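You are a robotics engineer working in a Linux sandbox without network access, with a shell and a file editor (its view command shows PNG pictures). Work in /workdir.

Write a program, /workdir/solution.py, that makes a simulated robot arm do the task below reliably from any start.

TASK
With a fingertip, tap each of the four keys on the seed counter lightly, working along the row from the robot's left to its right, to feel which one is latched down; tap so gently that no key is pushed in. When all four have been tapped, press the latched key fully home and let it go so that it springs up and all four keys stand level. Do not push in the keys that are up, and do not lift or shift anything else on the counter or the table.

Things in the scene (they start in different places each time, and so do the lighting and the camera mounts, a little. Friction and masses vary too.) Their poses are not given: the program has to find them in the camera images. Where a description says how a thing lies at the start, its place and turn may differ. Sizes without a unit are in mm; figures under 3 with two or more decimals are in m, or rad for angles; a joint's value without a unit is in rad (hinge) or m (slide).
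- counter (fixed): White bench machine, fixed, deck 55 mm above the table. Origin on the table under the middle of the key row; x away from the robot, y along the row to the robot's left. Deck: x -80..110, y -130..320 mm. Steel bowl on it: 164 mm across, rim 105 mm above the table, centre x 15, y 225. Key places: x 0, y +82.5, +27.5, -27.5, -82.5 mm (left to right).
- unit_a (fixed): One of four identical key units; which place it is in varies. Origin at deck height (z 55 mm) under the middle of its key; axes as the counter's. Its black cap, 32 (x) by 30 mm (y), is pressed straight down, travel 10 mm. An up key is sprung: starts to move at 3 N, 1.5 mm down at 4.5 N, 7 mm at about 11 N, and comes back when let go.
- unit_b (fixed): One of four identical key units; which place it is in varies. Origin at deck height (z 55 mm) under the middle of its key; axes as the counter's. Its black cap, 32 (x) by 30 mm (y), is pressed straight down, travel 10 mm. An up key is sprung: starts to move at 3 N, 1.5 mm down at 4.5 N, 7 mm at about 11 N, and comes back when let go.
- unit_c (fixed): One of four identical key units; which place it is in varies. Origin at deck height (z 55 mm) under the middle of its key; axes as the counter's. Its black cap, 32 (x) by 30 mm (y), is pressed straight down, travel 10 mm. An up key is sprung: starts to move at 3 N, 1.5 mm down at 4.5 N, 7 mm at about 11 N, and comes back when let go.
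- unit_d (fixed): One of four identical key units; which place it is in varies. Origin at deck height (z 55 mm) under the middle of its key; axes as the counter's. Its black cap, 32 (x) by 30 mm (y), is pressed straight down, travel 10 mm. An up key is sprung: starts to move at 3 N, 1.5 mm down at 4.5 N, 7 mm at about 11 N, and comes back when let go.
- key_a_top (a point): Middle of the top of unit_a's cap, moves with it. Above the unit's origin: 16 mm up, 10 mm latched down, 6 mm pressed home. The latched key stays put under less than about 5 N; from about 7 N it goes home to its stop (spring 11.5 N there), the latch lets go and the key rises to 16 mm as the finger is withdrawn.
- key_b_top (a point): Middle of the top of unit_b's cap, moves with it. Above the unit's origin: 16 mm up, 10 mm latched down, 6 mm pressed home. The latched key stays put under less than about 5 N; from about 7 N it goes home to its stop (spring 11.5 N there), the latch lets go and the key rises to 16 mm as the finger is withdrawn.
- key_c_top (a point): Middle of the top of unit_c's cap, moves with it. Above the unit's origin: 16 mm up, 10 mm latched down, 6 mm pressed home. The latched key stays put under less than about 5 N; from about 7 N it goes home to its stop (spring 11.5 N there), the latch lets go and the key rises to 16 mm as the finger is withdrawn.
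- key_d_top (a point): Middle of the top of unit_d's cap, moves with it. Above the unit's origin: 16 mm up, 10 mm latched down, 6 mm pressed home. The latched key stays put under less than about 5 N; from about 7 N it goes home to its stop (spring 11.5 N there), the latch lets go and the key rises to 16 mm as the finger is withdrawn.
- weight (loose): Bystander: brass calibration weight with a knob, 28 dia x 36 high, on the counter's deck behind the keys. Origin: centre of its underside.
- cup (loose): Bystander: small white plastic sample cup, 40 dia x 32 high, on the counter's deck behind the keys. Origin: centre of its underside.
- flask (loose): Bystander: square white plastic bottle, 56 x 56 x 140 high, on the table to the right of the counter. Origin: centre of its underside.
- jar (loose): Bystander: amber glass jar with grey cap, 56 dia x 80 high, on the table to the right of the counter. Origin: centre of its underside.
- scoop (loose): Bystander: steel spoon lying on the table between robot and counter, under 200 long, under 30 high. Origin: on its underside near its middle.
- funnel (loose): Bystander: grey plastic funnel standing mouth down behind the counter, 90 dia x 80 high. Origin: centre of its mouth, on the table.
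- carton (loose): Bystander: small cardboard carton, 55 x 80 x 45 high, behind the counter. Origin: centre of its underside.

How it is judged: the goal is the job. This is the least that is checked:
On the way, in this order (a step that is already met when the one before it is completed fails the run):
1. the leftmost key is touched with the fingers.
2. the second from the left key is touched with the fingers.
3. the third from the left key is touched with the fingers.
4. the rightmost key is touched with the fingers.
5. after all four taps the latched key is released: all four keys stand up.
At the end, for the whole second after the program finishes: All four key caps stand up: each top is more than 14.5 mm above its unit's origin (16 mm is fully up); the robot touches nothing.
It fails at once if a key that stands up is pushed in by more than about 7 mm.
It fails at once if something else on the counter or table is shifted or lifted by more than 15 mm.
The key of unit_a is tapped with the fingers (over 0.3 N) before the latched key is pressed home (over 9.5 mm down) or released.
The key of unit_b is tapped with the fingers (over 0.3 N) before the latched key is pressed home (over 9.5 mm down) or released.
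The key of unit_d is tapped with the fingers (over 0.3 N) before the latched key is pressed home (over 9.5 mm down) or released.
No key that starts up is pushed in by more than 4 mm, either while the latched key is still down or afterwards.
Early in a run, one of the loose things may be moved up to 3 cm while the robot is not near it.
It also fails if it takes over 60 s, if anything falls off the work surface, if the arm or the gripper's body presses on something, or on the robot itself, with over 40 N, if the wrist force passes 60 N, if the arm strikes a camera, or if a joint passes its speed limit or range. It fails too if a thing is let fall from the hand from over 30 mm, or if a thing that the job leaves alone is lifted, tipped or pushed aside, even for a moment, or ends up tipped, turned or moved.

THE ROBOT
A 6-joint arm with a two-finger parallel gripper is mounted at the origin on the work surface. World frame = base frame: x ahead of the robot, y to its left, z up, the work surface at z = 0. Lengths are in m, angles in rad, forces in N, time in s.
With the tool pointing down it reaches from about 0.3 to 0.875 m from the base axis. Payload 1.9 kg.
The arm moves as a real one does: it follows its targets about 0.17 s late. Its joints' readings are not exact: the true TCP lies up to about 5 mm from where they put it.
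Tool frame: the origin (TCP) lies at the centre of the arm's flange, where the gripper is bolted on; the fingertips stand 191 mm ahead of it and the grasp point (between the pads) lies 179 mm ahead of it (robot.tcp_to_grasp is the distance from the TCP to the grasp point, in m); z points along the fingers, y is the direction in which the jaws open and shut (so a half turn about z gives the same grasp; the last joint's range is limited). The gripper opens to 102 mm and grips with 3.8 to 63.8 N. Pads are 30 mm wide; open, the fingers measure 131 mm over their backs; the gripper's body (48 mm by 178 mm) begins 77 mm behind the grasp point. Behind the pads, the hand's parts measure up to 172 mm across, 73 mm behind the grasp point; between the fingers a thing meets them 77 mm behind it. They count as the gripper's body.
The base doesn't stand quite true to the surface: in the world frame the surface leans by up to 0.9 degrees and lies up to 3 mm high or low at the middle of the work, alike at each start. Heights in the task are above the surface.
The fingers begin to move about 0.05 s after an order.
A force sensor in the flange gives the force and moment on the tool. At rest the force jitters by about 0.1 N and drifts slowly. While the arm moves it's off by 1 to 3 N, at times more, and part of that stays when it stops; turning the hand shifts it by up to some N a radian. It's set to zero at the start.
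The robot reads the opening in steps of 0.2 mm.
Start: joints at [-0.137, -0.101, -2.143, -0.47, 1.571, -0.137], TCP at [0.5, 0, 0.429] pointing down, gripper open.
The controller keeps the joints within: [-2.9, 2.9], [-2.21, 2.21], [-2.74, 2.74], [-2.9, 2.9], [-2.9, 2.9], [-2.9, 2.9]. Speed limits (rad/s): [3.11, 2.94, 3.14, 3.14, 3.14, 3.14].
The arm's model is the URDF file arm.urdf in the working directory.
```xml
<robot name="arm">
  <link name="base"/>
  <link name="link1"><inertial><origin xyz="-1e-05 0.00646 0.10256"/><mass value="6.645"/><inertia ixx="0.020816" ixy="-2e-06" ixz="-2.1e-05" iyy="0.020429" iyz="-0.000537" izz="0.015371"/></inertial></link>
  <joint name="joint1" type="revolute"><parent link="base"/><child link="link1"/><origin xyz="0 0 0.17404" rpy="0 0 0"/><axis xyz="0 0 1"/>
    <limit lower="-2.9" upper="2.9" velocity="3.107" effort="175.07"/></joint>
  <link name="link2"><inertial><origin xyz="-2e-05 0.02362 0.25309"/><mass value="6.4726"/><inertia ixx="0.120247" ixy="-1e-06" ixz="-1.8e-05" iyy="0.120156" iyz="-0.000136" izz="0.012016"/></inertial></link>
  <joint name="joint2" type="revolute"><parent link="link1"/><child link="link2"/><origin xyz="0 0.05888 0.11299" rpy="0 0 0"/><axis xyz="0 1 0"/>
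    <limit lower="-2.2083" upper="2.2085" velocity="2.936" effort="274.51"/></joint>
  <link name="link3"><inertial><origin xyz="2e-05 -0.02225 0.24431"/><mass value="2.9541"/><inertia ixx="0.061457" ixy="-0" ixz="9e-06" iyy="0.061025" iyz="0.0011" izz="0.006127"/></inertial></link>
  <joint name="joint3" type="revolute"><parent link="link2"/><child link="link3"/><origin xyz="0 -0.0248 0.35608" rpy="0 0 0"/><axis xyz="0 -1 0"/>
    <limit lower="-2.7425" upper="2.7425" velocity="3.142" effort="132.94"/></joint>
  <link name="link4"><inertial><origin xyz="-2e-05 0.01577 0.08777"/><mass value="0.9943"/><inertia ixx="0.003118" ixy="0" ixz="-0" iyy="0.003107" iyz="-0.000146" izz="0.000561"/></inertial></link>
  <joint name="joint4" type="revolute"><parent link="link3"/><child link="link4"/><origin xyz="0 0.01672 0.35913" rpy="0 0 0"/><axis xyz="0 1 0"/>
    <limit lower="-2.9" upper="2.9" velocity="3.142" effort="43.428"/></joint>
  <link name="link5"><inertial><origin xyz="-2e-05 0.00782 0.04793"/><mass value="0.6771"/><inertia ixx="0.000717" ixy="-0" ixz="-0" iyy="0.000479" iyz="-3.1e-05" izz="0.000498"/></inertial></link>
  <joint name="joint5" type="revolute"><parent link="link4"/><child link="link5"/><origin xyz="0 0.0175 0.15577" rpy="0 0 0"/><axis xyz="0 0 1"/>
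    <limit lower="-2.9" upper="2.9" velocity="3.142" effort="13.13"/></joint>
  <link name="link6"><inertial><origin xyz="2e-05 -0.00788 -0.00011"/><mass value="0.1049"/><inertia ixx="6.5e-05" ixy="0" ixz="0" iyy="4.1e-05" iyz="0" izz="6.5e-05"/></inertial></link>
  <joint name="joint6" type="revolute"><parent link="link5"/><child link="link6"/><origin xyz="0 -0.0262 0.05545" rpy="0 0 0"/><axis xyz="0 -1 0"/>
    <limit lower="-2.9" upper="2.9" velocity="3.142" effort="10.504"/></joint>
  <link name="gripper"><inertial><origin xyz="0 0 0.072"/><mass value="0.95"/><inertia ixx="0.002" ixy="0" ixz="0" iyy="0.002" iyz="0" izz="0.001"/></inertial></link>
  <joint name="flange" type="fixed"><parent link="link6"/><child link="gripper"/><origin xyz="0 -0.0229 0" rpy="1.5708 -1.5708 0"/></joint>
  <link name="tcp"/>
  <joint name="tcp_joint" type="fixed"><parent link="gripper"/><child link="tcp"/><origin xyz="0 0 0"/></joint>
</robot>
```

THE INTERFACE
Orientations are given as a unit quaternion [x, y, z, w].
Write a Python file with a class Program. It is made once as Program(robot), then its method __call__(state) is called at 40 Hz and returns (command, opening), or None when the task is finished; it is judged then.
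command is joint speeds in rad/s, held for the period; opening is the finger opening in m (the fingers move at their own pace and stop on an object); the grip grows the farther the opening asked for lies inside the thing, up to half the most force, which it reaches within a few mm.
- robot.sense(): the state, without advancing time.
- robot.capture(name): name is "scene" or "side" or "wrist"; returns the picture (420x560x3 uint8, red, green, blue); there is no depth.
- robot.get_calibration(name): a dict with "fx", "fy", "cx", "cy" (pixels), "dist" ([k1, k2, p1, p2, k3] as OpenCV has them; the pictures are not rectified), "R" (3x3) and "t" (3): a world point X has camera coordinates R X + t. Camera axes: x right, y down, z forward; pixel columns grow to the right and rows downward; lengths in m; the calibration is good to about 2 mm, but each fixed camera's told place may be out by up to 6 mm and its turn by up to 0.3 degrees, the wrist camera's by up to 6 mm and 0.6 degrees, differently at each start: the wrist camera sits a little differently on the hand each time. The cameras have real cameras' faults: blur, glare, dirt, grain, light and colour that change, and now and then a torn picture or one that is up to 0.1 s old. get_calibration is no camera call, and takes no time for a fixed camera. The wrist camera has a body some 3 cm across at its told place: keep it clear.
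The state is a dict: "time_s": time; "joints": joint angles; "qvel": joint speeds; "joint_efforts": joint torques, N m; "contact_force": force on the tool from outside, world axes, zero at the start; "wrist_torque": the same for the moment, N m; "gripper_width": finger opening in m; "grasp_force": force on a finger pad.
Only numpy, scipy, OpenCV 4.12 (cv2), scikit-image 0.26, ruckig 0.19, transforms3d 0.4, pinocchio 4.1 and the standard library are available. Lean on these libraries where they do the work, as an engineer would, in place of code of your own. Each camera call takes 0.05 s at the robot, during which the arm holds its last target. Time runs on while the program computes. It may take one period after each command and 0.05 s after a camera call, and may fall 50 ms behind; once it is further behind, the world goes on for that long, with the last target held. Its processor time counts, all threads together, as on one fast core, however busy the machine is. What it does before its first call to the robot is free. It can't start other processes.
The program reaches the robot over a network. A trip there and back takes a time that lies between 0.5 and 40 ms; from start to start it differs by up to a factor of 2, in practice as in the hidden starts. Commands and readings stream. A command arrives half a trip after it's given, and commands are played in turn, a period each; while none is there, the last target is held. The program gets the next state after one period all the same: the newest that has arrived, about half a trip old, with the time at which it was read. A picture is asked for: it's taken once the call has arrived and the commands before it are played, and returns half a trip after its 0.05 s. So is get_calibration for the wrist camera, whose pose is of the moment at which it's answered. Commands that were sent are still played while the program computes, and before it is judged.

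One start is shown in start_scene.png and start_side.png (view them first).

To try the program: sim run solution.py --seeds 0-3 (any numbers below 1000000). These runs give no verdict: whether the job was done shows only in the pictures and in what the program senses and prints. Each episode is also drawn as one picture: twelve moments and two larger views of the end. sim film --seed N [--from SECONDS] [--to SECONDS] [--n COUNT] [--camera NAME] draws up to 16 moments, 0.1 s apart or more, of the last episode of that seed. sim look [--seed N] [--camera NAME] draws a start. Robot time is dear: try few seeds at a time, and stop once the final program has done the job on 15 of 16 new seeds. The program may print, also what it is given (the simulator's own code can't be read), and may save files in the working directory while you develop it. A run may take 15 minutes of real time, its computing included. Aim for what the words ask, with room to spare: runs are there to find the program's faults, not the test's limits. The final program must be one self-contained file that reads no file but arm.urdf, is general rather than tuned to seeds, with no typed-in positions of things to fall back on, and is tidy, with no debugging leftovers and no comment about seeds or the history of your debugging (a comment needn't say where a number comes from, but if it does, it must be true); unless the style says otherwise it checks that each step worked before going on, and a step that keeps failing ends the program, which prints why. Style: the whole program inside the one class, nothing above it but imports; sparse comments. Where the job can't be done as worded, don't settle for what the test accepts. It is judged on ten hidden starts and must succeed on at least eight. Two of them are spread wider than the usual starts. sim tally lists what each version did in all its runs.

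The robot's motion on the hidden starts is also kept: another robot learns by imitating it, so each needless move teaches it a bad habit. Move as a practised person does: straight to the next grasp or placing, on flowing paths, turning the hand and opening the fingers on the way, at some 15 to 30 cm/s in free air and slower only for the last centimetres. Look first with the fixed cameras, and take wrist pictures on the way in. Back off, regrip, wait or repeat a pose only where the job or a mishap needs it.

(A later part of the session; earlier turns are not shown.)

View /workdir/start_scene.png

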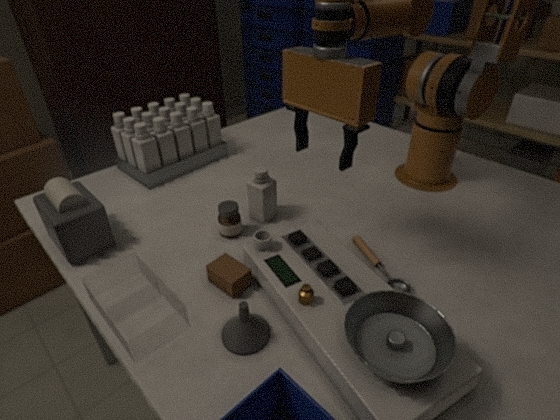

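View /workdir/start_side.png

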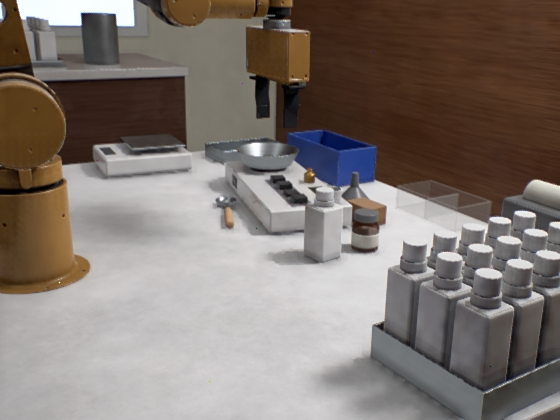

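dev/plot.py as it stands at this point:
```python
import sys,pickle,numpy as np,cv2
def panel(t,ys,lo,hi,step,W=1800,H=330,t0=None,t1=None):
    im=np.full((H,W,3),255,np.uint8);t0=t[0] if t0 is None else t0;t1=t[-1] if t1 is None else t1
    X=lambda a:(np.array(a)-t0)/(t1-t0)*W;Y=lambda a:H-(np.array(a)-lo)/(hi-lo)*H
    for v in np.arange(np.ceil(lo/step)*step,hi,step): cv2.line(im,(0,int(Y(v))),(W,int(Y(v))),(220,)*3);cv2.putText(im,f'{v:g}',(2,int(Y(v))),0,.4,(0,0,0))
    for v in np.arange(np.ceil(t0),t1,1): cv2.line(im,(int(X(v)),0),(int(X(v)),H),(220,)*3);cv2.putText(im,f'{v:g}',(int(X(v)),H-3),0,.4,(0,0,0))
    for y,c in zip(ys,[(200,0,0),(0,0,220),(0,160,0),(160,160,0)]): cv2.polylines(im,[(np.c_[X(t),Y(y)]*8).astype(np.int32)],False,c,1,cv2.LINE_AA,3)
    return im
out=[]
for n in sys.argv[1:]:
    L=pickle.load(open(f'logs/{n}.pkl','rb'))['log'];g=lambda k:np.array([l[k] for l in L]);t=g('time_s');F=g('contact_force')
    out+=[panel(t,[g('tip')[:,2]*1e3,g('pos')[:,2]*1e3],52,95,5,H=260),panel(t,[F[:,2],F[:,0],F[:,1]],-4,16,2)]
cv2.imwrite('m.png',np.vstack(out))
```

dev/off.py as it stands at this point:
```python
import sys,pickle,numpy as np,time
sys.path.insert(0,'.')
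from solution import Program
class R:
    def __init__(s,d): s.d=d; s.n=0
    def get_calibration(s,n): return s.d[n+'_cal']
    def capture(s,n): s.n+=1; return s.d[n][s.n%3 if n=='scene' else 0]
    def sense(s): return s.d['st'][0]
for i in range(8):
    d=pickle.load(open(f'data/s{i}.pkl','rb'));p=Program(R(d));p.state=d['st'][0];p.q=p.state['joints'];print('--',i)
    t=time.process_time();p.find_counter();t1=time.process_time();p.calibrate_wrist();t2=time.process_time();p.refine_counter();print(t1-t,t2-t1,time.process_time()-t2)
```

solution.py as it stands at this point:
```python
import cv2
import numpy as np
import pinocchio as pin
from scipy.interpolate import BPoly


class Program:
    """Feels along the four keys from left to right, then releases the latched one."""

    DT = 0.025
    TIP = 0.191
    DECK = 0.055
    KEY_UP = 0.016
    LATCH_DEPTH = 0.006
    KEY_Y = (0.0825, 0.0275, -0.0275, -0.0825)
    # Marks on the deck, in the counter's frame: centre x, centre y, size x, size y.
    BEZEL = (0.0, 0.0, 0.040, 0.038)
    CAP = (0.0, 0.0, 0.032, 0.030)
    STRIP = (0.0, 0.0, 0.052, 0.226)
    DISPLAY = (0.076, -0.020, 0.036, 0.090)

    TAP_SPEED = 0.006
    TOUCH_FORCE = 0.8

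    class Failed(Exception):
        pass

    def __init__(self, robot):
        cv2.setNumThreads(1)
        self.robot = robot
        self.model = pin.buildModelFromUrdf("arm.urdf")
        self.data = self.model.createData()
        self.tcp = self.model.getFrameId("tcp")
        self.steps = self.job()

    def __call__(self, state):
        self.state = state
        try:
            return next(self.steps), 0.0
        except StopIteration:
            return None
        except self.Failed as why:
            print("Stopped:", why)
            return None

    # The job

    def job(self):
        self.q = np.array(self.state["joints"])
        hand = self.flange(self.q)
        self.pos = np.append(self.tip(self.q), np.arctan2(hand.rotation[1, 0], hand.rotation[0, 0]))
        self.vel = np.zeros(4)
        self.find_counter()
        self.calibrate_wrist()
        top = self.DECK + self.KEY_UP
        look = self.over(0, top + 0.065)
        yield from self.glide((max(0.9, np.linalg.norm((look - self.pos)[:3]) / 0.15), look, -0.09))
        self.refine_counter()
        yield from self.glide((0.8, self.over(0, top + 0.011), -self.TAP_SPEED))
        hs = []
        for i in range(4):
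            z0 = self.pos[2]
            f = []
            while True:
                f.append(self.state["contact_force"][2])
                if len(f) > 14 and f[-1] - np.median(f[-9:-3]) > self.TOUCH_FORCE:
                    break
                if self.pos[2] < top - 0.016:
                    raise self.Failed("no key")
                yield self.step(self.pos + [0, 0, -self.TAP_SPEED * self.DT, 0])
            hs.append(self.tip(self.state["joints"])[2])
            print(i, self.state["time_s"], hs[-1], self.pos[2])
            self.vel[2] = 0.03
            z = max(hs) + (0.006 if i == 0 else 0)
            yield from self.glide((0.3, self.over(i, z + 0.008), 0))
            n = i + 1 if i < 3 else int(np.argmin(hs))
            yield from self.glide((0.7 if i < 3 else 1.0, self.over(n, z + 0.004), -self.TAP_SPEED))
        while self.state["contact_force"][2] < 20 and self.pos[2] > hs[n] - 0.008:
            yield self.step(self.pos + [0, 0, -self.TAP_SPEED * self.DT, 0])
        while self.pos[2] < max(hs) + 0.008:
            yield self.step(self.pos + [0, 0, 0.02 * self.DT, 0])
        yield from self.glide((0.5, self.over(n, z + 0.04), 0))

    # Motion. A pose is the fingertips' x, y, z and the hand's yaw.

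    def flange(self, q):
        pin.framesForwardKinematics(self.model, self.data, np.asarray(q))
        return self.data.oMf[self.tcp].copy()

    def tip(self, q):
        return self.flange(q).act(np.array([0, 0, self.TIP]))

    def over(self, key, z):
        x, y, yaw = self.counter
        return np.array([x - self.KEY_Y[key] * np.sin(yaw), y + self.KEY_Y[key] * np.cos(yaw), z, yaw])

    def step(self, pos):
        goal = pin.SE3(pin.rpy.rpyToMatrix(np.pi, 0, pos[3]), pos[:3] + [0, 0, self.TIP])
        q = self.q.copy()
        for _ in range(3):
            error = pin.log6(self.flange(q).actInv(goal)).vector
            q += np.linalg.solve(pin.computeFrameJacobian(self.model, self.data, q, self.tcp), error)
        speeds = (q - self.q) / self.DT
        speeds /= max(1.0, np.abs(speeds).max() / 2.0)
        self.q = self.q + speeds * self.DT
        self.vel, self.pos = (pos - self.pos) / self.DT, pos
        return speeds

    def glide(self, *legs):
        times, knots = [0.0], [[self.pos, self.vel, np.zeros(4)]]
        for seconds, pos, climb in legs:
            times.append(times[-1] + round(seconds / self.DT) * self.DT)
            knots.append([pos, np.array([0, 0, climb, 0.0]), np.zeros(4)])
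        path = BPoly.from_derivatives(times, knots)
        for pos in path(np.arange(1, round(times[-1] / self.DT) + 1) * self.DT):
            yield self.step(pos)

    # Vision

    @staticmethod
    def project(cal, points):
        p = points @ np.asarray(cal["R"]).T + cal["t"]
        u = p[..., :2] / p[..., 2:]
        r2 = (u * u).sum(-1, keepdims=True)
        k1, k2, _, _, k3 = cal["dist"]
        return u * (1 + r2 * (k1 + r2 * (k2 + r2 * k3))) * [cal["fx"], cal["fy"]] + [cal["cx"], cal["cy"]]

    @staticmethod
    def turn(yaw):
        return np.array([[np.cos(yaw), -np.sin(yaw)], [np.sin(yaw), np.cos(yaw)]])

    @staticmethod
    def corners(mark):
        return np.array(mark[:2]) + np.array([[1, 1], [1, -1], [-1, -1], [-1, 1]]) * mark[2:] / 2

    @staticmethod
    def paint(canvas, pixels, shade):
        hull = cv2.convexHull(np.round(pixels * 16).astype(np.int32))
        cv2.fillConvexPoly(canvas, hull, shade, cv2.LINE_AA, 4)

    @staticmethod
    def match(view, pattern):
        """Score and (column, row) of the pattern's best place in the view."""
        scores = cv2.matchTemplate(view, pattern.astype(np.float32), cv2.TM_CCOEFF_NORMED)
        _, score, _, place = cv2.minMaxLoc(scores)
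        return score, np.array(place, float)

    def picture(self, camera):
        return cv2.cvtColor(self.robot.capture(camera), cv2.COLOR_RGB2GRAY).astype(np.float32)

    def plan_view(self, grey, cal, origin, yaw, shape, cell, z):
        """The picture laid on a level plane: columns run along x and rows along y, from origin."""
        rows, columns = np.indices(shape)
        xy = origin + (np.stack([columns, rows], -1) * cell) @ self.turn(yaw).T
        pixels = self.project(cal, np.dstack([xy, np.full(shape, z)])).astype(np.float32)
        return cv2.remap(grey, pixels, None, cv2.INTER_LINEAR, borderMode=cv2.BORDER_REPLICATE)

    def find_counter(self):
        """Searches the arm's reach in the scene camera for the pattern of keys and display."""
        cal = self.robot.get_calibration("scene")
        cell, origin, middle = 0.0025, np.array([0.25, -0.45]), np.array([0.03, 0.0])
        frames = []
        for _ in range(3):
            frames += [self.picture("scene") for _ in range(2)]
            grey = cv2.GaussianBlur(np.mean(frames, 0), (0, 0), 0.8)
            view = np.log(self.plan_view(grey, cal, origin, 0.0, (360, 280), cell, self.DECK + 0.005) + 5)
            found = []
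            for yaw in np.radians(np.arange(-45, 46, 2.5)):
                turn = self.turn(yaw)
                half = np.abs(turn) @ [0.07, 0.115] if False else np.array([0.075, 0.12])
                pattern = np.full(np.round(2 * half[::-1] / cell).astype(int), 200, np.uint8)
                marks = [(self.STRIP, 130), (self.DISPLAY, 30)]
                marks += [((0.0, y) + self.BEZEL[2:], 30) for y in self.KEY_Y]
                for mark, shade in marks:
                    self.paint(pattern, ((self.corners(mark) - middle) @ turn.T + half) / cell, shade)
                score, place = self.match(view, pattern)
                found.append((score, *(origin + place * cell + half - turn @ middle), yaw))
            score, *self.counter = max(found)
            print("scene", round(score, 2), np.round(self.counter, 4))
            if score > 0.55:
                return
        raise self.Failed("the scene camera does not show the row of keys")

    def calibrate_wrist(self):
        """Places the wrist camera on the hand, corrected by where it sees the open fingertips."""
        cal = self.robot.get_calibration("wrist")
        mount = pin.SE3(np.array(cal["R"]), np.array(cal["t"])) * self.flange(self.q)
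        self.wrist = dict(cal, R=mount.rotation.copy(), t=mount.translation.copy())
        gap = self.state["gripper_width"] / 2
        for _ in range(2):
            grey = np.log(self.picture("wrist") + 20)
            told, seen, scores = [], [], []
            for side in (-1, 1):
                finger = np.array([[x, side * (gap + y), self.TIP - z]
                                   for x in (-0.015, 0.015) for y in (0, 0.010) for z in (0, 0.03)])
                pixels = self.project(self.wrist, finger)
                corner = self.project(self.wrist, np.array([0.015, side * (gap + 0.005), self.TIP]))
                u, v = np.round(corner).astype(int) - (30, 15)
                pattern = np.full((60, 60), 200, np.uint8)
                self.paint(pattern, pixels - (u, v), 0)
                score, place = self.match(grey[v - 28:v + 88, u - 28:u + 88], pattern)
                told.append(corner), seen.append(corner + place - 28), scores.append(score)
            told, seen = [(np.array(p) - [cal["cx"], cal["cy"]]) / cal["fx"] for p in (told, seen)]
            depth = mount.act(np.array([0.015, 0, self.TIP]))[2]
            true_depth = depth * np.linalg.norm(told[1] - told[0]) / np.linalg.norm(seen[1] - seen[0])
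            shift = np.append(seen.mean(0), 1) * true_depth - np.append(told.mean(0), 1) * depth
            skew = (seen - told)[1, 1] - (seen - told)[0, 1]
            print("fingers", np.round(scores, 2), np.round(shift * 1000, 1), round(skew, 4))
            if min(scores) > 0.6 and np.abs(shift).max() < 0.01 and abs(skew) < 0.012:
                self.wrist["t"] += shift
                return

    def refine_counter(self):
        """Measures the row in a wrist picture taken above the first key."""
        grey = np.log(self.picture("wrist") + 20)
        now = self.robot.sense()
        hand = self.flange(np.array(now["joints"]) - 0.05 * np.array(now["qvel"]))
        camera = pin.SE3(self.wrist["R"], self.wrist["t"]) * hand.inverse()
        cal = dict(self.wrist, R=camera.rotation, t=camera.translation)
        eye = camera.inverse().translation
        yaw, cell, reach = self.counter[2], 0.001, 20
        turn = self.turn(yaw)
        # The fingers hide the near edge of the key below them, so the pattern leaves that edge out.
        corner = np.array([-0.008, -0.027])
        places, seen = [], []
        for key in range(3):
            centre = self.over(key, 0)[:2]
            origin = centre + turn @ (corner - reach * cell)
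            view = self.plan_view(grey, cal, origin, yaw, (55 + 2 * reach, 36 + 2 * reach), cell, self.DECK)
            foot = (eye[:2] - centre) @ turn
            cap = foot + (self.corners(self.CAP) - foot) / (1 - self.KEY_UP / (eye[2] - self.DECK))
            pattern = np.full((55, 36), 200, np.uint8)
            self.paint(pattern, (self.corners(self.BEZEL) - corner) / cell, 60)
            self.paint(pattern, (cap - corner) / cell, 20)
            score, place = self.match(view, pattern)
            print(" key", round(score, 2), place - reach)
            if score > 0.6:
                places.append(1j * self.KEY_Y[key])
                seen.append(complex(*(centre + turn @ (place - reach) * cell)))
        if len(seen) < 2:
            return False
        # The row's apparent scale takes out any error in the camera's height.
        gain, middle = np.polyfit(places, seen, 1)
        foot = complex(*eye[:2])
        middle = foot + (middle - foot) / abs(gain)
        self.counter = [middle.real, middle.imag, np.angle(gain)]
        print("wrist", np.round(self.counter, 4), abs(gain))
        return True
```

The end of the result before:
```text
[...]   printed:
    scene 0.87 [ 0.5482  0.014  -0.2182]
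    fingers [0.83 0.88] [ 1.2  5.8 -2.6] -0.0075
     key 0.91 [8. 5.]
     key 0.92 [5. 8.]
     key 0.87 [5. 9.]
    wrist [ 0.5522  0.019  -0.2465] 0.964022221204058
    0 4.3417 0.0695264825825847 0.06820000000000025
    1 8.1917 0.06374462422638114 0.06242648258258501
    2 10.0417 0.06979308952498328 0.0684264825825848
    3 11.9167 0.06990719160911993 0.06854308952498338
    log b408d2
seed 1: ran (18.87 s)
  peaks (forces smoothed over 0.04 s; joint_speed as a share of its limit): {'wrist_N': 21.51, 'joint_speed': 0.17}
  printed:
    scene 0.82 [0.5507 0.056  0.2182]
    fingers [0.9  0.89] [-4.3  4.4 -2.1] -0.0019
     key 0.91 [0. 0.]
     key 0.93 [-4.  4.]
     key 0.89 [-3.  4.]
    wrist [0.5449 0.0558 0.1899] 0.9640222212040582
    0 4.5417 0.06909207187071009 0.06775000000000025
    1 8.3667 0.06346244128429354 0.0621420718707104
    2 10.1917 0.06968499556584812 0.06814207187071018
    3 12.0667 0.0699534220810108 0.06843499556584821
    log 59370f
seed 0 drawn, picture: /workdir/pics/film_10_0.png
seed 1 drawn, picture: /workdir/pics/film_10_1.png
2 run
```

```bash
cd /workdir; python3 dev/plot.py b408d2 59370f; python3 -c "
import pickle,numpy as np,cv2
np.set_printoptions(precision=2,suppress=True,linewidth=150)
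d=pickle.load(open('logs/b408d2.pkl','rb'))
for l in d['log']:
    if 4.0<l['time_s']<4.9 or 8<l['time_s']<8.6: print(round(l['time_s'],3),round(l['pos'][2]*1e3,2),round(l['tip'][2]*1e3,2),l['contact_force'],l['wrist_torque']*100)
cv2.imwrite('m2.png',np.hstack([pickle.load(open(f'logs/{n}.pkl','rb'))['pics'][-1][1][...,::-1] for n in ('b408d2','59370f')]))
"
```

View /workdir/m.png

View /workdir/m2.png

View /workdir/pics/film_10_0.png

```text
4.017 70.0 71.47 [ 1.31 -0.16  0.15] [-0.93 -5.11 -1.73]
4.042 69.85 71.32 [ 1.68 -0.21  0.27] [-0.57 -5.84 -1.32]
4.067 69.7 71.17 [ 1.59 -0.22  0.56] [-0.98 -5.98 -1.86]
4.092 69.55 71.02 [ 1.6  -0.17  0.13] [-0.89 -5.27 -1.45]
4.117 69.4 70.86 [ 1.78 -0.59  0.14] [-1.09 -5.81 -2.28]
4.142 69.25 70.71 [ 1.51 -0.63  0.01] [-0.41 -5.35 -1.09]
4.167 69.1 70.57 [ 1.49 -0.47  0.13] [-0.61 -5.06 -2.03]
4.192 68.95 70.41 [ 1.59 -0.46  0.13] [-0.31 -4.95 -1.35]
4.217 68.8 70.26 [ 2.01 -0.29  0.35] [-1.18 -5.55 -1.91]
4.242 68.65 70.11 [ 1.74 -0.43  0.45] [-1.95 -6.32 -1.6 ]
4.267 68.5 69.97 [ 1.89 -0.47  0.17] [-1.92 -5.67 -1.3 ]
4.292 68.35 69.82 [ 1.69 -0.31 -0.01] [-0.69 -6.54 -1.53]
4.317 68.2 69.66 [ 1.85 -0.2  -0.02] [-1.32 -6.03 -1.58]
4.342 69.0 69.53 [ 1.29 -0.54  1.16] [-4.5  -1.09 -1.72]
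4.367 70.05 69.44 [-0.43 -0.51  2.26] [-7.63 35.27 -3.43]
4.392 71.45 69.3 [-0.38 -0.62  2.39] [-7.16 35.62 -3.35]
4.417 73.19 69.19 [ 0.31 -0.37  2.34] [-6.7  21.39 -3.13]
4.442 75.19 69.17 [ 0.66 -0.6   2.36] [-6.72 16.01 -2.12]
4.467 77.27 69.22 [ 0.14 -0.47  1.85] [-6.25 23.78 -3.49]
4.492 79.26 69.42 [ 0.98 -0.29  1.85] [-5.13  7.4  -2.48]
4.517 80.98 69.72 [ 1.87 -0.57 -0.21] [-2.3  -8.41 -1.51]
4.542 82.28 70.15 [ 1.88 -0.18 -0.7 ] [-1.18 -5.82 -1.33]
4.567 83.1 70.93 [ 1.97 -0.37 -1.05] [-1.86 -4.58 -1.91]
4.592 83.47 72.11 [ 1.97 -0.45 -1.11] [-1.53 -5.26 -1.41]
4.617 83.53 73.65 [ 1.28 -0.71 -0.9 ] [-1.43 -2.93 -1.54]
4.642 83.59 75.48 [ 1.96 -0.6  -0.75] [-2.41 -3.76 -1.13]
4.667 83.64 77.47 [ 1.54 -1.02 -0.83] [-1.4 -3.7 -1.2]
4.692 83.67 79.46 [ 1.36 -0.95  0.23] [-1.98 -5.18 -1.45]
4.717 83.69 81.25 [ 1.62 -0.66  0.38] [-2.31 -5.98 -1.65]
4.742 83.68 82.73 [ 1.81 -0.83  0.43] [-2.95 -6.21 -1.4 ]
4.767 83.64 83.79 [ 1.47 -0.97  0.24] [-1.62 -6.29 -1.52]
4.792 83.58 84.47 [ 1.67 -0.63  0.1 ] [-1.13 -6.31 -1.81]
4.817 83.49 84.78 [ 1.54 -0.19 -0.31] [ 0.33 -4.05 -2.64]
4.842 83.38 84.94 [ 1.68  0.01 -0.06] [ 0.83 -4.96 -1.42]
4.867 83.23 84.99 [ 1.81 -0.18  0.  ] [ 1.79 -6.51 -0.69]
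4.892 83.06 84.89 [2.13 0.24 0.04] [ 3.48 -7.79 -1.4 ]
8.017 63.33 64.78 [ 1.85 -0.59  0.34] [-1.26 -6.26 -1.67]
8.042 63.18 64.63 [ 1.8  -0.2   0.15] [-0.72 -6.22 -1.88]
8.067 63.03 64.48 [ 1.82 -0.26  0.27] [-1.18 -6.3  -1.62]
8.092 62.88 64.33 [ 1.87 -0.12  0.34] [-0.99 -6.57 -1.31]
8.117 62.73 64.18 [ 1.76 -0.23  0.3 ] [-0.98 -6.66 -1.99]
8.142 62.58 64.03 [ 1.81 -0.37  0.44] [-0.95 -6.59 -2.1 ]
8.167 62.43 63.88 [ 1.72 -0.36  0.26] [-1.69 -6.55 -1.62]
8.192 63.23 63.74 [ 1.64 -0.31  1.55] [-3.45 -3.17 -1.89]
8.217 64.26 63.66 [-0.68 -0.45  3.73] [-5.31 40.38 -3.09]
8.242 65.65 63.58 [-2.39 -0.47  5.33] [-6.02 78.7  -4.71]
8.267 67.37 63.47 [-1.27 -0.35  4.82] [-7.15 53.74 -3.79]
8.292 69.34 63.45 [-1.06 -0.48  4.87] [-7.48 50.11 -4.08]
8.317 71.38 63.51 [-1.5  -0.41  4.64] [-6.55 59.6  -4.3 ]
8.342 73.34 63.72 [-0.25 -0.47  3.25] [-2.6  33.65 -4.18]
8.367 75.02 63.95 [ 1.74 -1.03 -0.3 ] [-2.98 -6.53 -1.5 ]
8.392 76.31 64.4 [ 1.63 -0.63 -0.16] [-1.51 -5.63 -1.96]
8.417 77.11 65.2 [ 1.48 -0.46 -0.54] [-1.84 -4.79 -1.92]
8.442 77.47 66.39 [ 1.27 -0.62 -0.66] [-1.61 -5.36 -1.59]
8.467 77.53 67.92 [ 1.39 -0.62 -0.64] [-1.5  -5.8  -1.56]
8.492 77.58 69.7 [ 1.59 -0.32 -0.3 ] [-1.74 -4.19 -2.08]
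8.517 77.63 71.63 [ 1.17 -0.19 -0.34] [-2.64 -4.21 -1.76]
8.542 77.67 73.54 [ 1.74 -0.25 -0.13] [-0.78 -4.33 -1.94]
8.567 77.68 75.28 [ 2.04 -0.58 -0.12] [-2.12 -6.36 -2.04]
8.592 77.67 76.71 [ 1.78 -0.55 -0.07] [-2.35 -6.35 -1.53]
```

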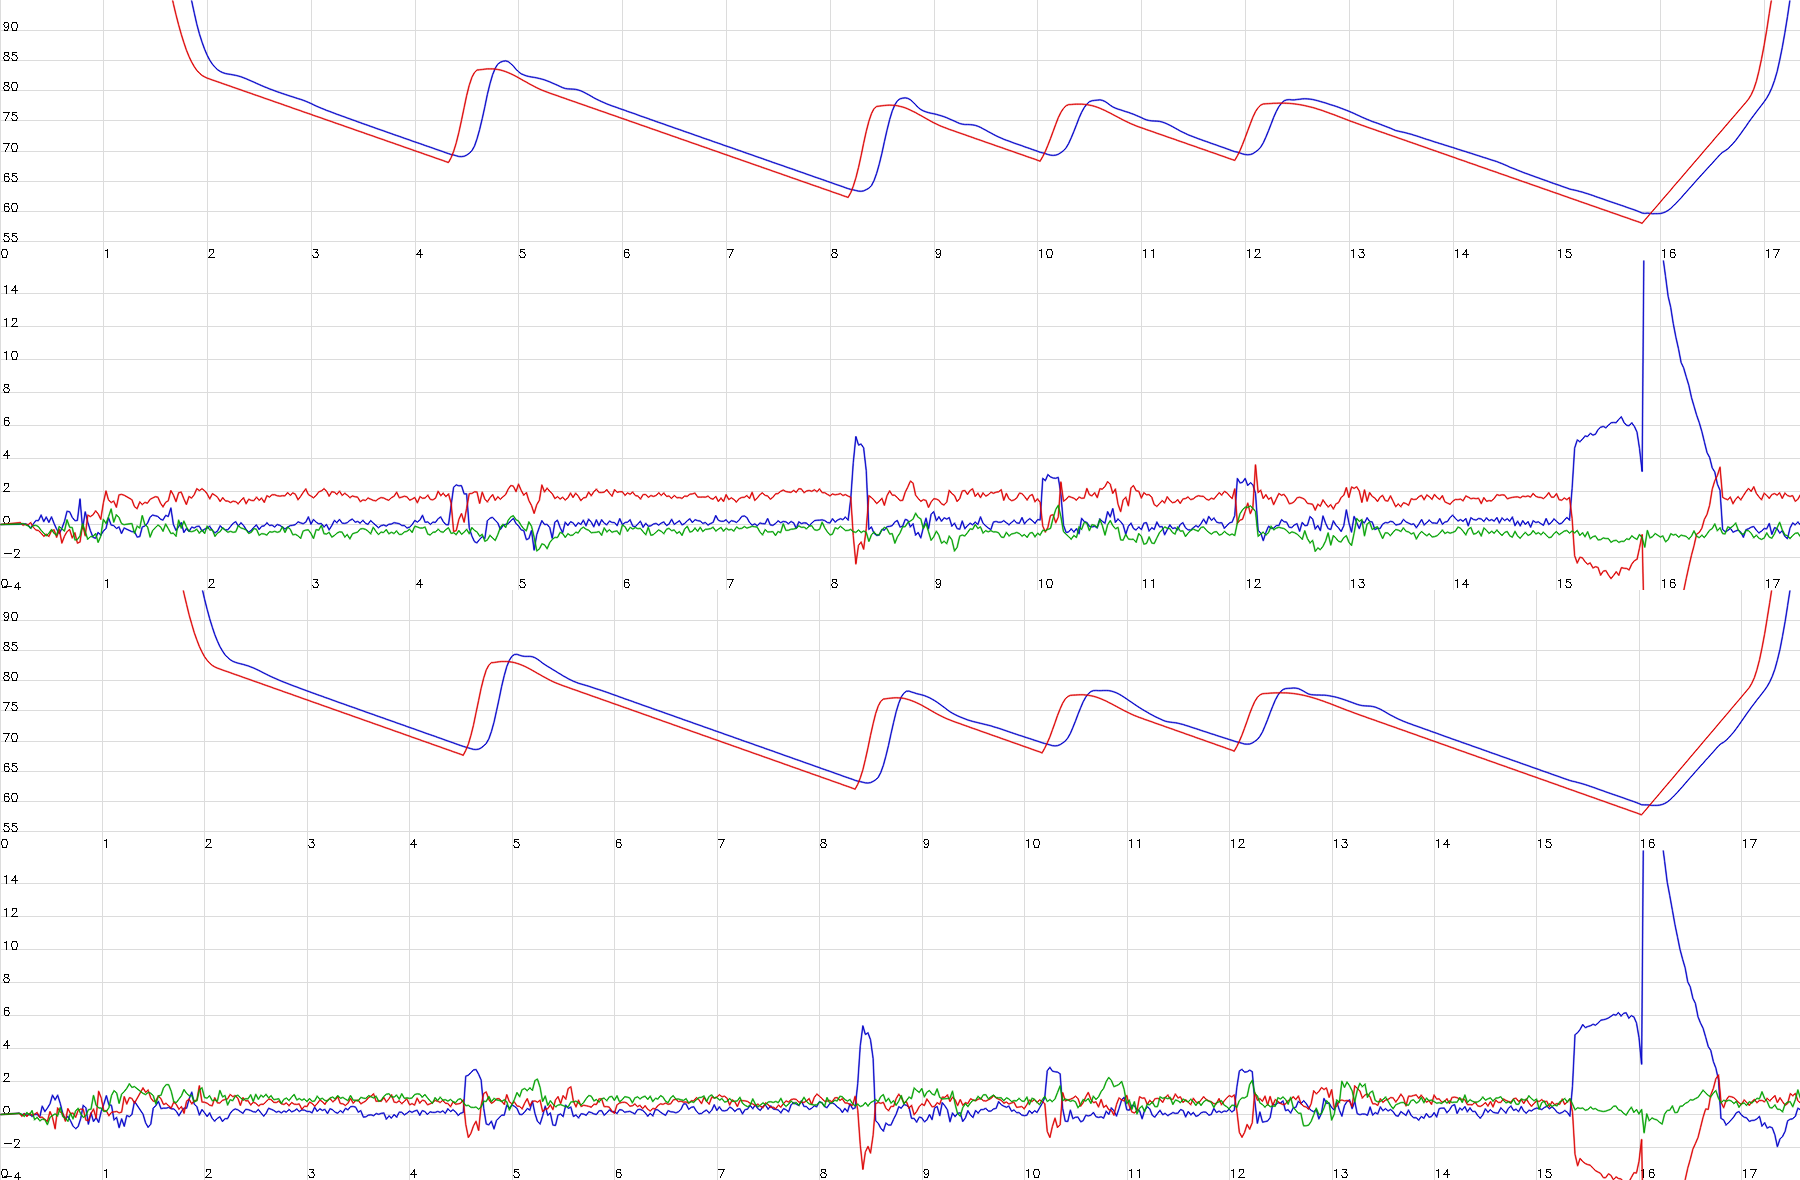

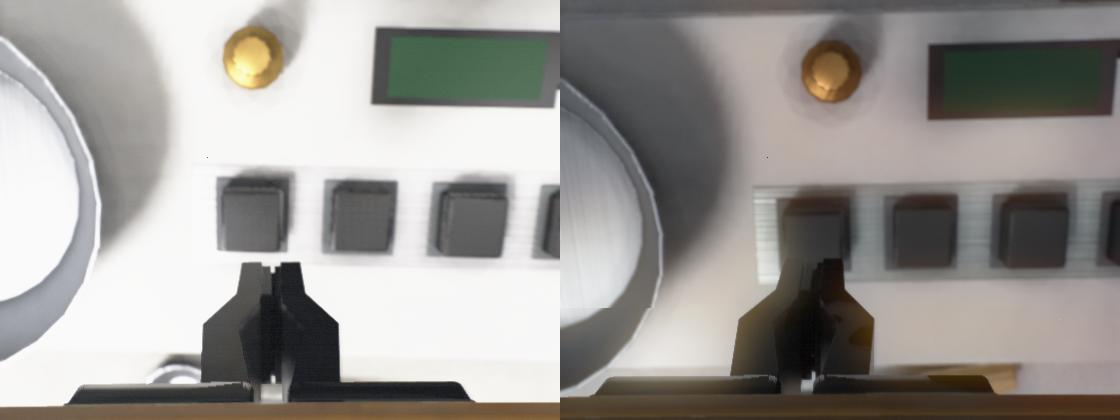

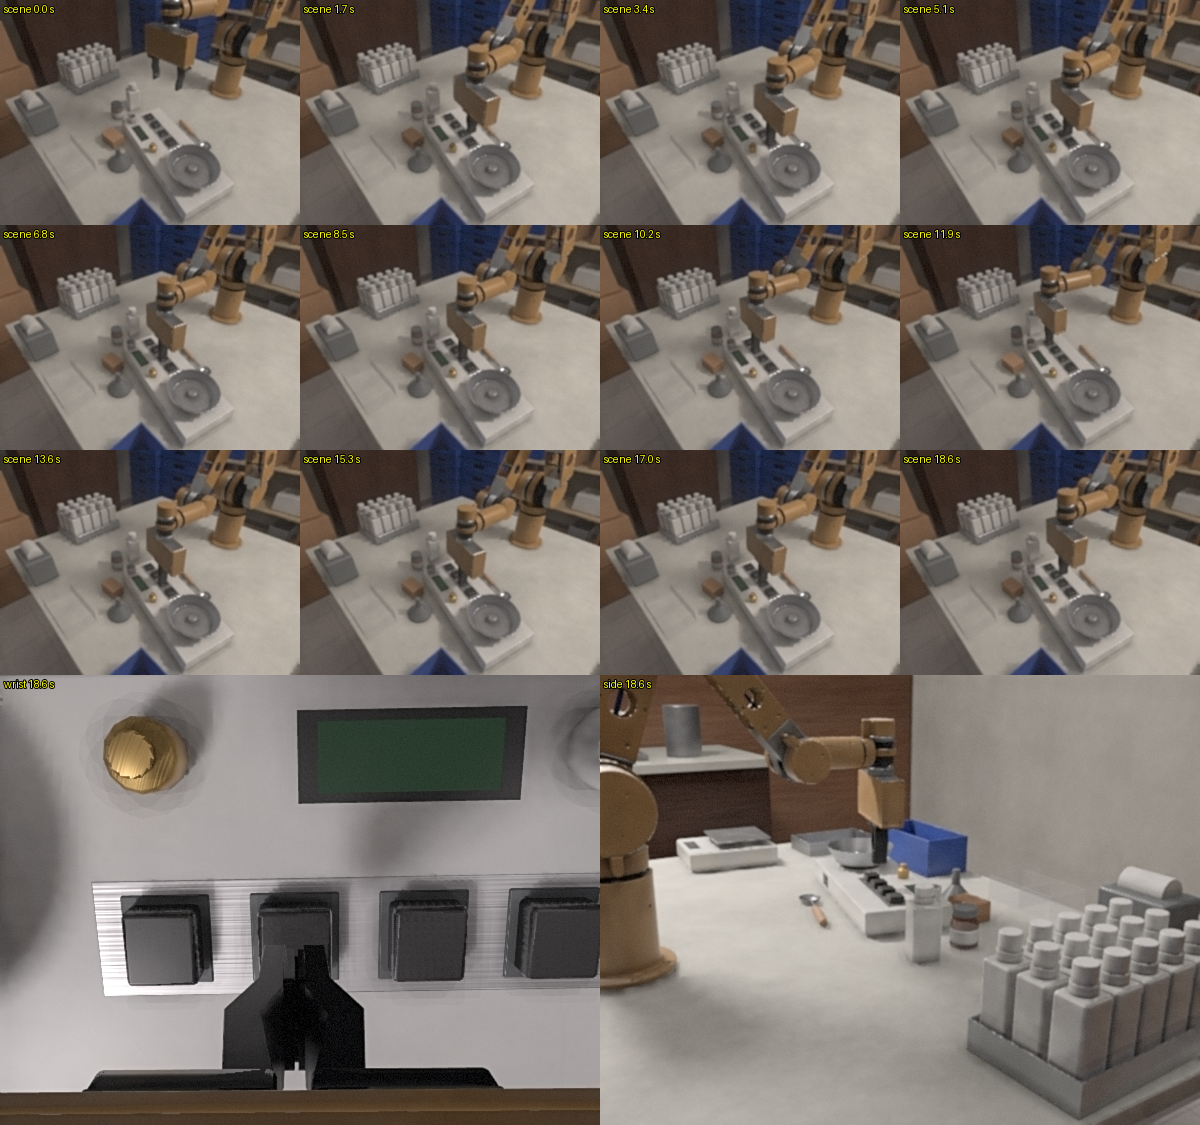

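```bash
cd /workdir; cat > solution.py <<'E'
import cv2
import numpy as np
import pinocchio as pin
from scipy.interpolate import BPoly


class Program:
    """Feels along the four keys from left to right, then releases the latched one."""

    DT = 0.025
    LAG = 0.2
    TIP = 0.191
    DECK = 0.055
    KEY_UP = 0.016
    LATCH_DEPTH = 0.006
    HOME_DEPTH = 0.010
    KEY_Y = (0.0825, 0.0275, -0.0275, -0.0825)
    # Rectangles in the counter's or a key's frame: centre x, centre y, size x, size y.
    STRIP = (0.0, 0.0, 0.052, 0.226)
    DISPLAY = (0.076, -0.020, 0.036, 0.090)
    BEZEL = (0.0, 0.0, 0.040, 0.038)
    CAP = (0.0, 0.0, 0.032, 0.030)

    HEIGHT_DOUBT = 0.009
    STANDOFF = 0.0025
    TAP_SPEED = 0.005
    LIFT_SPEED = 0.04
    TOUCH_FORCE = 1.1
    HOME_FORCE = 13.0
    TRIES = 3

    class Failed(Exception):
        pass

    def __init__(self, robot):
        cv2.setNumThreads(1)
        self.robot = robot
        self.model = pin.buildModelFromUrdf("arm.urdf")
        self.data = self.model.createData()
        self.tcp = self.model.getFrameId("tcp")
        self.forces, self.heights = [], []
        self.steps = self.job()

    def __call__(self, state):
        self.state = state
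        self.forces.append(state["contact_force"][2])
        self.heights.append(self.tip(state["joints"])[2])
        try:
            return next(self.steps), 0.0
        except StopIteration:
            return None
        except self.Failed as why:
            print("Stopped:", why)
            return None

    # The job

    def job(self):
        self.q = np.array(self.state["joints"])
        self.pose = np.append(self.tip(self.q), pin.rpy.matrixToRpy(self.flange(self.q).rotation)[2])
        self.velocity = np.zeros(4)
        self.find_counter()
        self.calibrate_wrist()
        yield from self.approach()

        tops = [(yield from self.tap(0))]
        for key in (1, 2, 3):
            # After one tap it is not yet known whether that key was the low one.
            highest = tops[0] + self.LATCH_DEPTH if key == 1 else max(tops)
            yield from self.hop(key, highest + self.STANDOFF, self.TAP_SPEED)
            tops.append((yield from self.tap(key)))
        print("Key tops, left to right (mm):", np.round(np.array(tops) * 1000, 1))

        latched, next_lowest = np.argsort(tops)[:2]
        if not 0.6 < (tops[next_lowest] - tops[latched]) / self.LATCH_DEPTH < 1.4:
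            raise self.Failed("the taps do not single out one latched key")
        for _ in range(self.TRIES):
            yield from self.hop(latched, max(tops) + self.STANDOFF, 0.025)
            if (yield from self.release(latched, tops[latched])):
                yield from self.glide(0.5, self.over(latched, max(tops) + 0.035), 0.0)
                print(f"Key {latched + 1} from the left was latched; it has sprung up.")
                return
        raise self.Failed("the latched key does not spring up")

    def approach(self):
        top, sink = self.DECK + self.KEY_UP, 0.13
        above = self.over(0, top + 0.095)
        yield from self.glide(max(0.85, np.linalg.norm((above - self.pose)[:3]) / 0.16), above, -sink)
        # Once the arm has caught up sideways, a late picture errs only in height.
        for _ in range(round(self.LAG / self.DT)):
            yield self.climb(-sink)
        if not any(self.refine_counter() for _ in range(self.TRIES)):
            raise self.Failed("the wrist camera does not show the keys")
        yield from self.glide(0.8, self.over(0, top + self.HEIGHT_DOUBT), -self.TAP_SPEED)

    def tap(self, key):
        """Sinks until the key is felt and lifts off at once. Returns the height of its top."""
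        floor = self.DECK + self.KEY_UP - self.LATCH_DEPTH - self.HEIGHT_DOUBT
        for _ in range(self.TRIES + 1):
            start = self.pose[2]
            while True:
                idle = np.median(self.forces[-16:-2])
                settled = self.heights[-1] < start - 0.0003
                if self.forces[-1] - idle > self.TOUCH_FORCE * (1 if settled else 2.5):
                    break
                if self.heights[-1] < floor:
                    yield from self.glide(0.6, self.over(key, floor + 0.05), 0.0)
                    raise self.Failed(f"key {key + 1} was not felt")
                yield self.climb(-self.TAP_SPEED)
            top = self.heights[-1]
            for _ in range(4):
                yield self.climb(self.LIFT_SPEED)
            # A real touch lasts while the lagging arm turns round; sensor noise does not.
            if np.median(self.forces[-4:]) - idle > 1.3 * self.TOUCH_FORCE:
                return top
            yield from self.glide(0.4, self.over(key, top + 0.001), -self.TAP_SPEED)
        raise self.Failed(f"no clear touch on key {key + 1}")

    def release(self, key, top):
        """Presses the latched key to its stop and lets it up. True if its spring followed the finger."""
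        up = top + self.LATCH_DEPTH
        home = up - self.HOME_DEPTH
        idle = np.median(self.forces[-16:])
        yield from self.glide(0.75, self.over(key, home + 0.001), -0.004)
        while self.forces[-1] - idle < self.HOME_FORCE and self.pose[2] > home - 0.002:
            yield self.climb(-0.004)
        mark = len(self.forces)
        while self.heights[-1] < up - 0.001:
            yield self.climb(0.025)
        above_latch = np.array(self.heights[mark:]) > top + 0.002
        return np.median(np.array(self.forces[mark:])[above_latch]) - idle > 2.5

    # Motion. A pose is the fingertips' x, y, z and the hand's yaw.

    def flange(self, q):
        pin.framesForwardKinematics(self.model, self.data, np.asarray(q))
        return self.data.oMf[self.tcp].copy()

    def tip(self, q):
        return self.flange(q).act(np.array([0, 0, self.TIP]))

    def over(self, key, z):
        x, y, yaw = self.counter
        return np.array([x - self.KEY_Y[key] * np.sin(yaw), y + self.KEY_Y[key] * np.cos(yaw), z, yaw])

    def step(self, pose):
        """Joint speeds that bring the arm's target to the pose in one period."""
        goal = pin.SE3(pin.rpy.rpyToMatrix(np.pi, 0, pose[3]), pose[:3] + [0, 0, self.TIP])
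        q = self.q.copy()
        for _ in range(3):
            error = pin.log6(self.flange(q).actInv(goal)).vector
            q += np.linalg.solve(pin.computeFrameJacobian(self.model, self.data, q, self.tcp), error)
        speeds = (q - self.q) / self.DT
        speeds /= max(1.0, np.abs(speeds).max() / 2.0)
        self.q = self.q + speeds * self.DT
        self.velocity, self.pose = (pose - self.pose) / self.DT, pose
        return speeds

    def climb(self, speed):
        return self.step(self.pose + [0, 0, speed * self.DT, 0])

    def glide(self, seconds, goal, end_climb, arch=0.0):
        """Quintic path from the present pose and speed that ends moving vertically."""
        count = round(seconds / self.DT)
        rest = np.zeros(4)
        ends = [[self.pose, self.velocity, rest], [goal, np.array([0, 0, end_climb, 0]), rest]]
        path = BPoly.from_derivatives([0, count * self.DT], ends)
        for s in np.arange(1, count + 1) / count:
            yield self.step(path(s * count * self.DT) + [0, 0, arch * (4 * s * (1 - s)) ** 3, 0])

    def hop(self, key, z, sink):
        goal = self.over(key, z)
        distance = np.linalg.norm((goal - self.pose)[:2])
        yield from self.glide(0.4 + distance / 0.21, goal, -sink, arch=min(0.1 * distance, 0.008))

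    # Vision

    @staticmethod
    def project(cal, points):
        p = points @ np.asarray(cal["R"]).T + cal["t"]
        u = p[..., :2] / p[..., 2:]
        r2 = (u * u).sum(-1, keepdims=True)
        k1, k2, _, _, k3 = cal["dist"]
        return u * (1 + r2 * (k1 + r2 * (k2 + r2 * k3))) * [cal["fx"], cal["fy"]] + [cal["cx"], cal["cy"]]

    @staticmethod
    def turn(yaw):
        return np.array([[np.cos(yaw), -np.sin(yaw)], [np.sin(yaw), np.cos(yaw)]])

    @staticmethod
    def corners(rectangle):
        return np.array([[1, 1], [1, -1], [-1, -1], [-1, 1]]) * rectangle[2:] / 2 + rectangle[:2]

    @staticmethod
    def paint(canvas, pixels, shade):
        hull = cv2.convexHull(np.round(pixels * 16).astype(np.int32))
        cv2.fillConvexPoly(canvas, hull, shade, cv2.LINE_8, 4)

    @staticmethod
    def edges(image):
        smooth = cv2.GaussianBlur(image.astype(np.float32), (0, 0), 1.2)
        slope = np.dstack([cv2.Sobel(smooth, -1, 1, 0), cv2.Sobel(smooth, -1, 0, 1)])
        return slope / np.sqrt(np.linalg.norm(slope, axis=2, keepdims=True) + 1e-3)

    @staticmethod
    def match(view, pattern):
        """Score and (column, row) of the pattern's best place in the view."""
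        scores = cv2.matchTemplate(view, pattern.astype(np.float32), cv2.TM_CCOEFF_NORMED)
        _, score, _, place = cv2.minMaxLoc(scores)
        return score, np.array(place, float)

    def picture(self, camera):
        return cv2.cvtColor(self.robot.capture(camera), cv2.COLOR_RGB2GRAY).astype(np.float32)

    def plan_view(self, grey, cal, origin, yaw, shape, cell, z):
        """The picture laid on a level plane: columns run along x and rows along y, from origin."""
        rows, columns = np.indices(shape)
        xy = origin + (np.dstack([columns, rows]) * cell) @ self.turn(yaw).T
        pixels = self.project(cal, np.dstack([xy, np.full(shape, z)])).astype(np.float32)
        return cv2.remap(grey, pixels, None, cv2.INTER_LINEAR, borderMode=cv2.BORDER_REPLICATE)

    def find_counter(self):
        """Searches the arm's reach in the scene camera for the pattern of keys and display."""
        cal = self.robot.get_calibration("scene")
        cell, origin = 0.0025, np.array([0.25, -0.45])
        middle, half = np.array([0.03, 0.0]), np.array([0.075, 0.12])
        marks = [(self.STRIP, 130), (self.DISPLAY, 30)]
        marks += [((0.0, y) + self.BEZEL[2:], 30) for y in self.KEY_Y]
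        frames = []
        for _ in range(self.TRIES):
            frames += [self.picture("scene") for _ in range(2)]
            grey = np.log(cv2.GaussianBlur(np.mean(frames, 0), (0, 0), 0.8) + 5)
            view = self.plan_view(grey, cal, origin, 0.0, (360, 280), cell, self.DECK + 0.005)
            found = []
            for yaw in np.radians(np.arange(-45, 46, 2.5)):
                turn = self.turn(yaw)
                pattern = np.full(np.round(2 * half[::-1] / cell).astype(int), 200, np.uint8)
                for mark, shade in marks:
                    self.paint(pattern, ((self.corners(mark) - middle) @ turn.T + half) / cell, shade)
                score, place = self.match(view, pattern)
                found.append((score, *(origin + place * cell + half - turn @ middle), yaw))
            score, *self.counter = max(found)
            print("scene", round(score, 2), np.round(self.counter, 4))  #DBG
            if score > 0.55:
                return
        raise self.Failed("the scene camera does not show the row of keys")

    def calibrate_wrist(self):
        """Places the wrist camera on the hand, corrected by where it sees the open fingertips."""
        cal = self.robot.get_calibration("wrist")
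        mount = pin.SE3(np.array(cal["R"]), np.array(cal["t"])) * self.flange(self.q)
        self.wrist = dict(cal, R=mount.rotation.copy(), t=mount.translation.copy())
        gap, size, reach = self.state["gripper_width"] / 2, 70, 28
        view = self.edges(np.log(self.picture("wrist") + 20))
        told, seen, scores = [], [], []
        for side in (-1, 1):
            finger = np.array([[x, side * (gap + y), self.TIP - z]
                               for x in (-0.015, 0.015) for y in (0, 0.010) for z in (0, 0.03)])
            tip = self.project(self.wrist, np.array([0.015, side * (gap + 0.005), self.TIP]))
            u, v = np.round(tip).astype(int) - (size // 2, 10)
            pattern = np.full((size, size), 200, np.uint8)
            self.paint(pattern, self.project(self.wrist, finger) - (u, v), 0)
            window = view[v - reach:v + size + reach, u - reach:u + size + reach]
            score, place = self.match(window, self.edges(pattern))
            told.append(tip)
            seen.append(tip + place - reach)
            scores.append(score)
        told, seen = [(np.array(p) - [cal["cx"], cal["cy"]]) / cal["fx"] for p in (told, seen)]
        depth = mount.act(np.array([0.015, 0, self.TIP]))[2]
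        true_depth = depth * np.linalg.norm(told[1] - told[0]) / np.linalg.norm(seen[1] - seen[0])
        shift = np.append(seen.mean(0), 1) * true_depth - np.append(told.mean(0), 1) * depth
        skew = np.ptp((seen - told)[:, 1])
        print("fingers", np.round(scores, 2), np.round(shift * 1000, 1), round(skew, 4))  #DBG
        if min(scores) > 0.3 and np.abs(shift).max() < 0.01 and skew < 0.015:
            self.wrist["t"] += shift
        else:
            print("Fingertips unclear in the wrist picture; using the camera's told place.")

    def refine_counter(self):
        """Measures the row in a wrist picture taken above the first key. True if it was found."""
        grey = np.log(self.picture("wrist") + 20)
        now = self.robot.sense()
        hand = self.flange(np.array(now["joints"]) - 0.05 * np.array(now["qvel"]))
        camera = pin.SE3(self.wrist["R"], self.wrist["t"]) * hand.inverse()
        cal = dict(self.wrist, R=camera.rotation, t=camera.translation)
        eye = camera.inverse().translation
        yaw, cell, half, reach = self.counter[2], 0.001, 26, 24
        turn = self.turn(yaw)
        seen = {}
        for key in range(3):
            centre = self.over(key, 0)[:2]
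            origin = centre - turn @ np.full(2, (half + reach) * cell)
            view = self.plan_view(grey, cal, origin, yaw, (2 * (half + reach) + 1,) * 2, cell, self.DECK)
            below_eye = (eye[:2] - centre) @ turn
            cap = below_eye + (self.corners(self.CAP) - below_eye) / (1 - self.KEY_UP / (eye[2] - self.DECK))
            pattern = np.full((2 * half + 1,) * 2, 200, np.uint8)
            self.paint(pattern, self.corners(self.BEZEL) / cell + half, 60)
            self.paint(pattern, cap / cell + half, 40)
            score, place = self.match(self.edges(view), self.edges(pattern))
            print(" key", round(score, 2), place - reach)  #DBG
            if score > 0.45:
                seen[key] = complex(*(centre + turn @ (place - reach) * cell))
        for keys in ((0, 1, 2), (0, 2), (1, 2), (0, 1)):
            if not set(keys) <= set(seen):
                continue
            places, points = 1j * np.take(self.KEY_Y, keys), np.array([seen[key] for key in keys])
            gain, middle = np.polyfit(places, points, 1)
            if np.abs(gain * places + middle - points).max() < 0.002 and abs(gain - np.exp(1j * yaw)) < 0.1:
                # The row's apparent scale takes out any error in the camera's height.
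                below_eye = complex(*eye[:2])
                middle = below_eye + (middle - below_eye) / abs(gain)
                self.counter = [middle.real, middle.imag, np.angle(gain)]
                print("wrist", np.round(self.counter, 4), round(abs(gain), 3), keys)  #DBG
                return True
        return False
E
python3 dev/off.py; cat > dev/off2.py <<'E'
import sys,pickle,numpy as np,time
sys.path.insert(0,'.')
from solution import Program
class R:
    def __init__(s,d): s.d=d; s.n=0; s.w=0; s.st=None
    def get_calibration(s,n): return s.d['cals'][n]
    def capture(s,n):
        P=[p for k,p in s.d['pics'] if k==n]; s.n+=1
        return P[s.n%len(P)] if n=='scene' else P[s.w]
    def sense(s): return s.st
for n in sys.argv[1:]:
    d=pickle.load(open(f'logs/{n}.pkl','rb'));r=R(d);p=Program(r);p.state=d['log'][0];p.q=p.state['joints'];print('--',n)
    p.find_counter();p.calibrate_wrist();c=list(p.counter);r.st=p.state;p.refine_counter();p.counter=c;r.w=-1;r.st=d['senses'][-1];p.refine_counter()
E
python3 dev/off2.py b408d2 59370f
```

```text
-- 0
scene 0.87 [ 0.53   -0.0838  0.0436]
fingers [0.57 0.52] [-0.3  2.6 -4.2] 0.0019
 key 0.81 [-7. -2.]
 key 0.79 [-6.  0.]
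 key 0.74 [-6.  1.]
wrist [ 0.5227 -0.0859  0.053 ] 0.973 (0, 1, 2)
0.06940104999999996 0.009717200000000092 0.0078672999999998
-- 1
scene 0.84 [ 0.5505  0.0252 -0.1745]
fingers [0.55 0.61] [ 0.7  6.  -0. ] 0.0075
 key 0.73 [  3. -13.]
 key 0.77 [ 2. -9.]
 key 0.74 [ 3. -9.]
wrist [ 0.5507  0.0162 -0.1745] 0.964 (0, 1, 2)
0.0669639500000001 0.010077289999999905 0.007658890000000085
-- 2
scene 0.82 [0.5507 0.056  0.2182]
fingers [0.55 0.49] [-4.5  4.7 -1.6] 0.0019
 key 0.73 [-7.  0.]
 key 0.76 [-6.  1.]
 key 0.79 [-4.  1.]
wrist [0.5455 0.0564 0.2457] 0.991 (0, 1, 2)
0.06733301999999997 0.01010781999999999 0.0076918900000000345
-- 3
scene 0.86 [ 0.5482  0.014  -0.2182]
fingers [0.54 0.52] [ 1.2  5.8 -2.6] 0.0038
 key 0.76 [5. 5.]
 key 0.84 [4. 6.]
 key 0.85 [4. 6.]
wrist [ 0.5533  0.0191 -0.2273] 0.991 (0, 1, 2)
0.0697711099999998 0.009797890000000198 0.007548659999999874
-- 4
scene 0.77 [ 0.5607 -0.036  -0.2182]
fingers [0.57 0.55] [-0.4 -0.   2.2] 0.0019
 key 0.88 [2. 7.]
 key 0.85 [3. 7.]
 key 0.83 [5. 7.]
wrist [ 0.5662 -0.03   -0.1909] 1.0 (0, 1, 2)
0.07038801000000006 0.01033290000000009 0.00801513999999992
-- 5
scene 0.86 [ 0.5951  0.0076 -0.0873]
fingers [0.52 0.54] [ 1.2 -2.5 -0.5] 0.0019
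 key 0.64 [2. 5.]
 key 0.68 [0. 5.]
 key 0.83 [-1.  5.]
wrist [ 0.5951  0.0126 -0.1145] 1.0 (0, 1, 2)
0.08137930999999998 0.010086840000000041 0.00793664000000005
-- 6
scene 0.83 [ 0.55   -0.0537 -0.0436]
fingers [0.73 0.66] [ 1.4  3.3 -5.2] 0.0
 key 0.82 [-6. -1.]
 key 0.85 [-6.  0.]
 key 0.8 [-6.  1.]
wrist [ 0.5436 -0.0539 -0.0436] 0.982 (0, 1, 2)
0.07266808000000013 0.010123960000000043 0.007644259999999958
-- 7
scene 0.87 [ 0.5803  0.1264 -0.1309]
fingers [0.58 0.52] [-1.9  3.  -3.1] 0.0019
 key 0.56 [ -5. -19.]
 key 0.61 [ 1. -3.]
 key 0.77 [ 3. -5.]
wrist [ 0.5813  0.1177 -0.0958] 1.037 (1, 2)
0.06780173 0.009244040000000009 0.0070797600000001015
-- b408d2
scene 0.86 [ 0.5482  0.014  -0.2182]
fingers [0.54 0.52] [ 1.2  5.8 -2.6] 0.0038
 key 0.76 [5. 5.]
 key 0.84 [4. 6.]
 key 0.85 [4. 6.]
wrist [ 0.5533  0.0191 -0.2273] 0.991 (0, 1, 2)
 key 0.78 [9. 6.]
 key 0.78 [8. 8.]
 key 0.69 [7. 9.]
wrist [ 0.5552  0.0191 -0.2369] 0.973 (0, 1, 2)
-- 59370f
scene 0.82 [0.5507 0.056  0.2182]
fingers [0.55 0.49] [-4.5  4.7 -1.6] 0.0019
 key 0.73 [-7.  0.]
 key 0.76 [-6.  1.]
 key 0.79 [-4.  1.]
wrist [0.5455 0.0564 0.2457] 0.991 (0, 1, 2)
 key 0.62 [0. 1.]
 key 0.8 [0. 4.]
 key 0.71 [-1.  5.]
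wrist [0.5472 0.057  0.2087] 0.964 (0, 1, 2)
```

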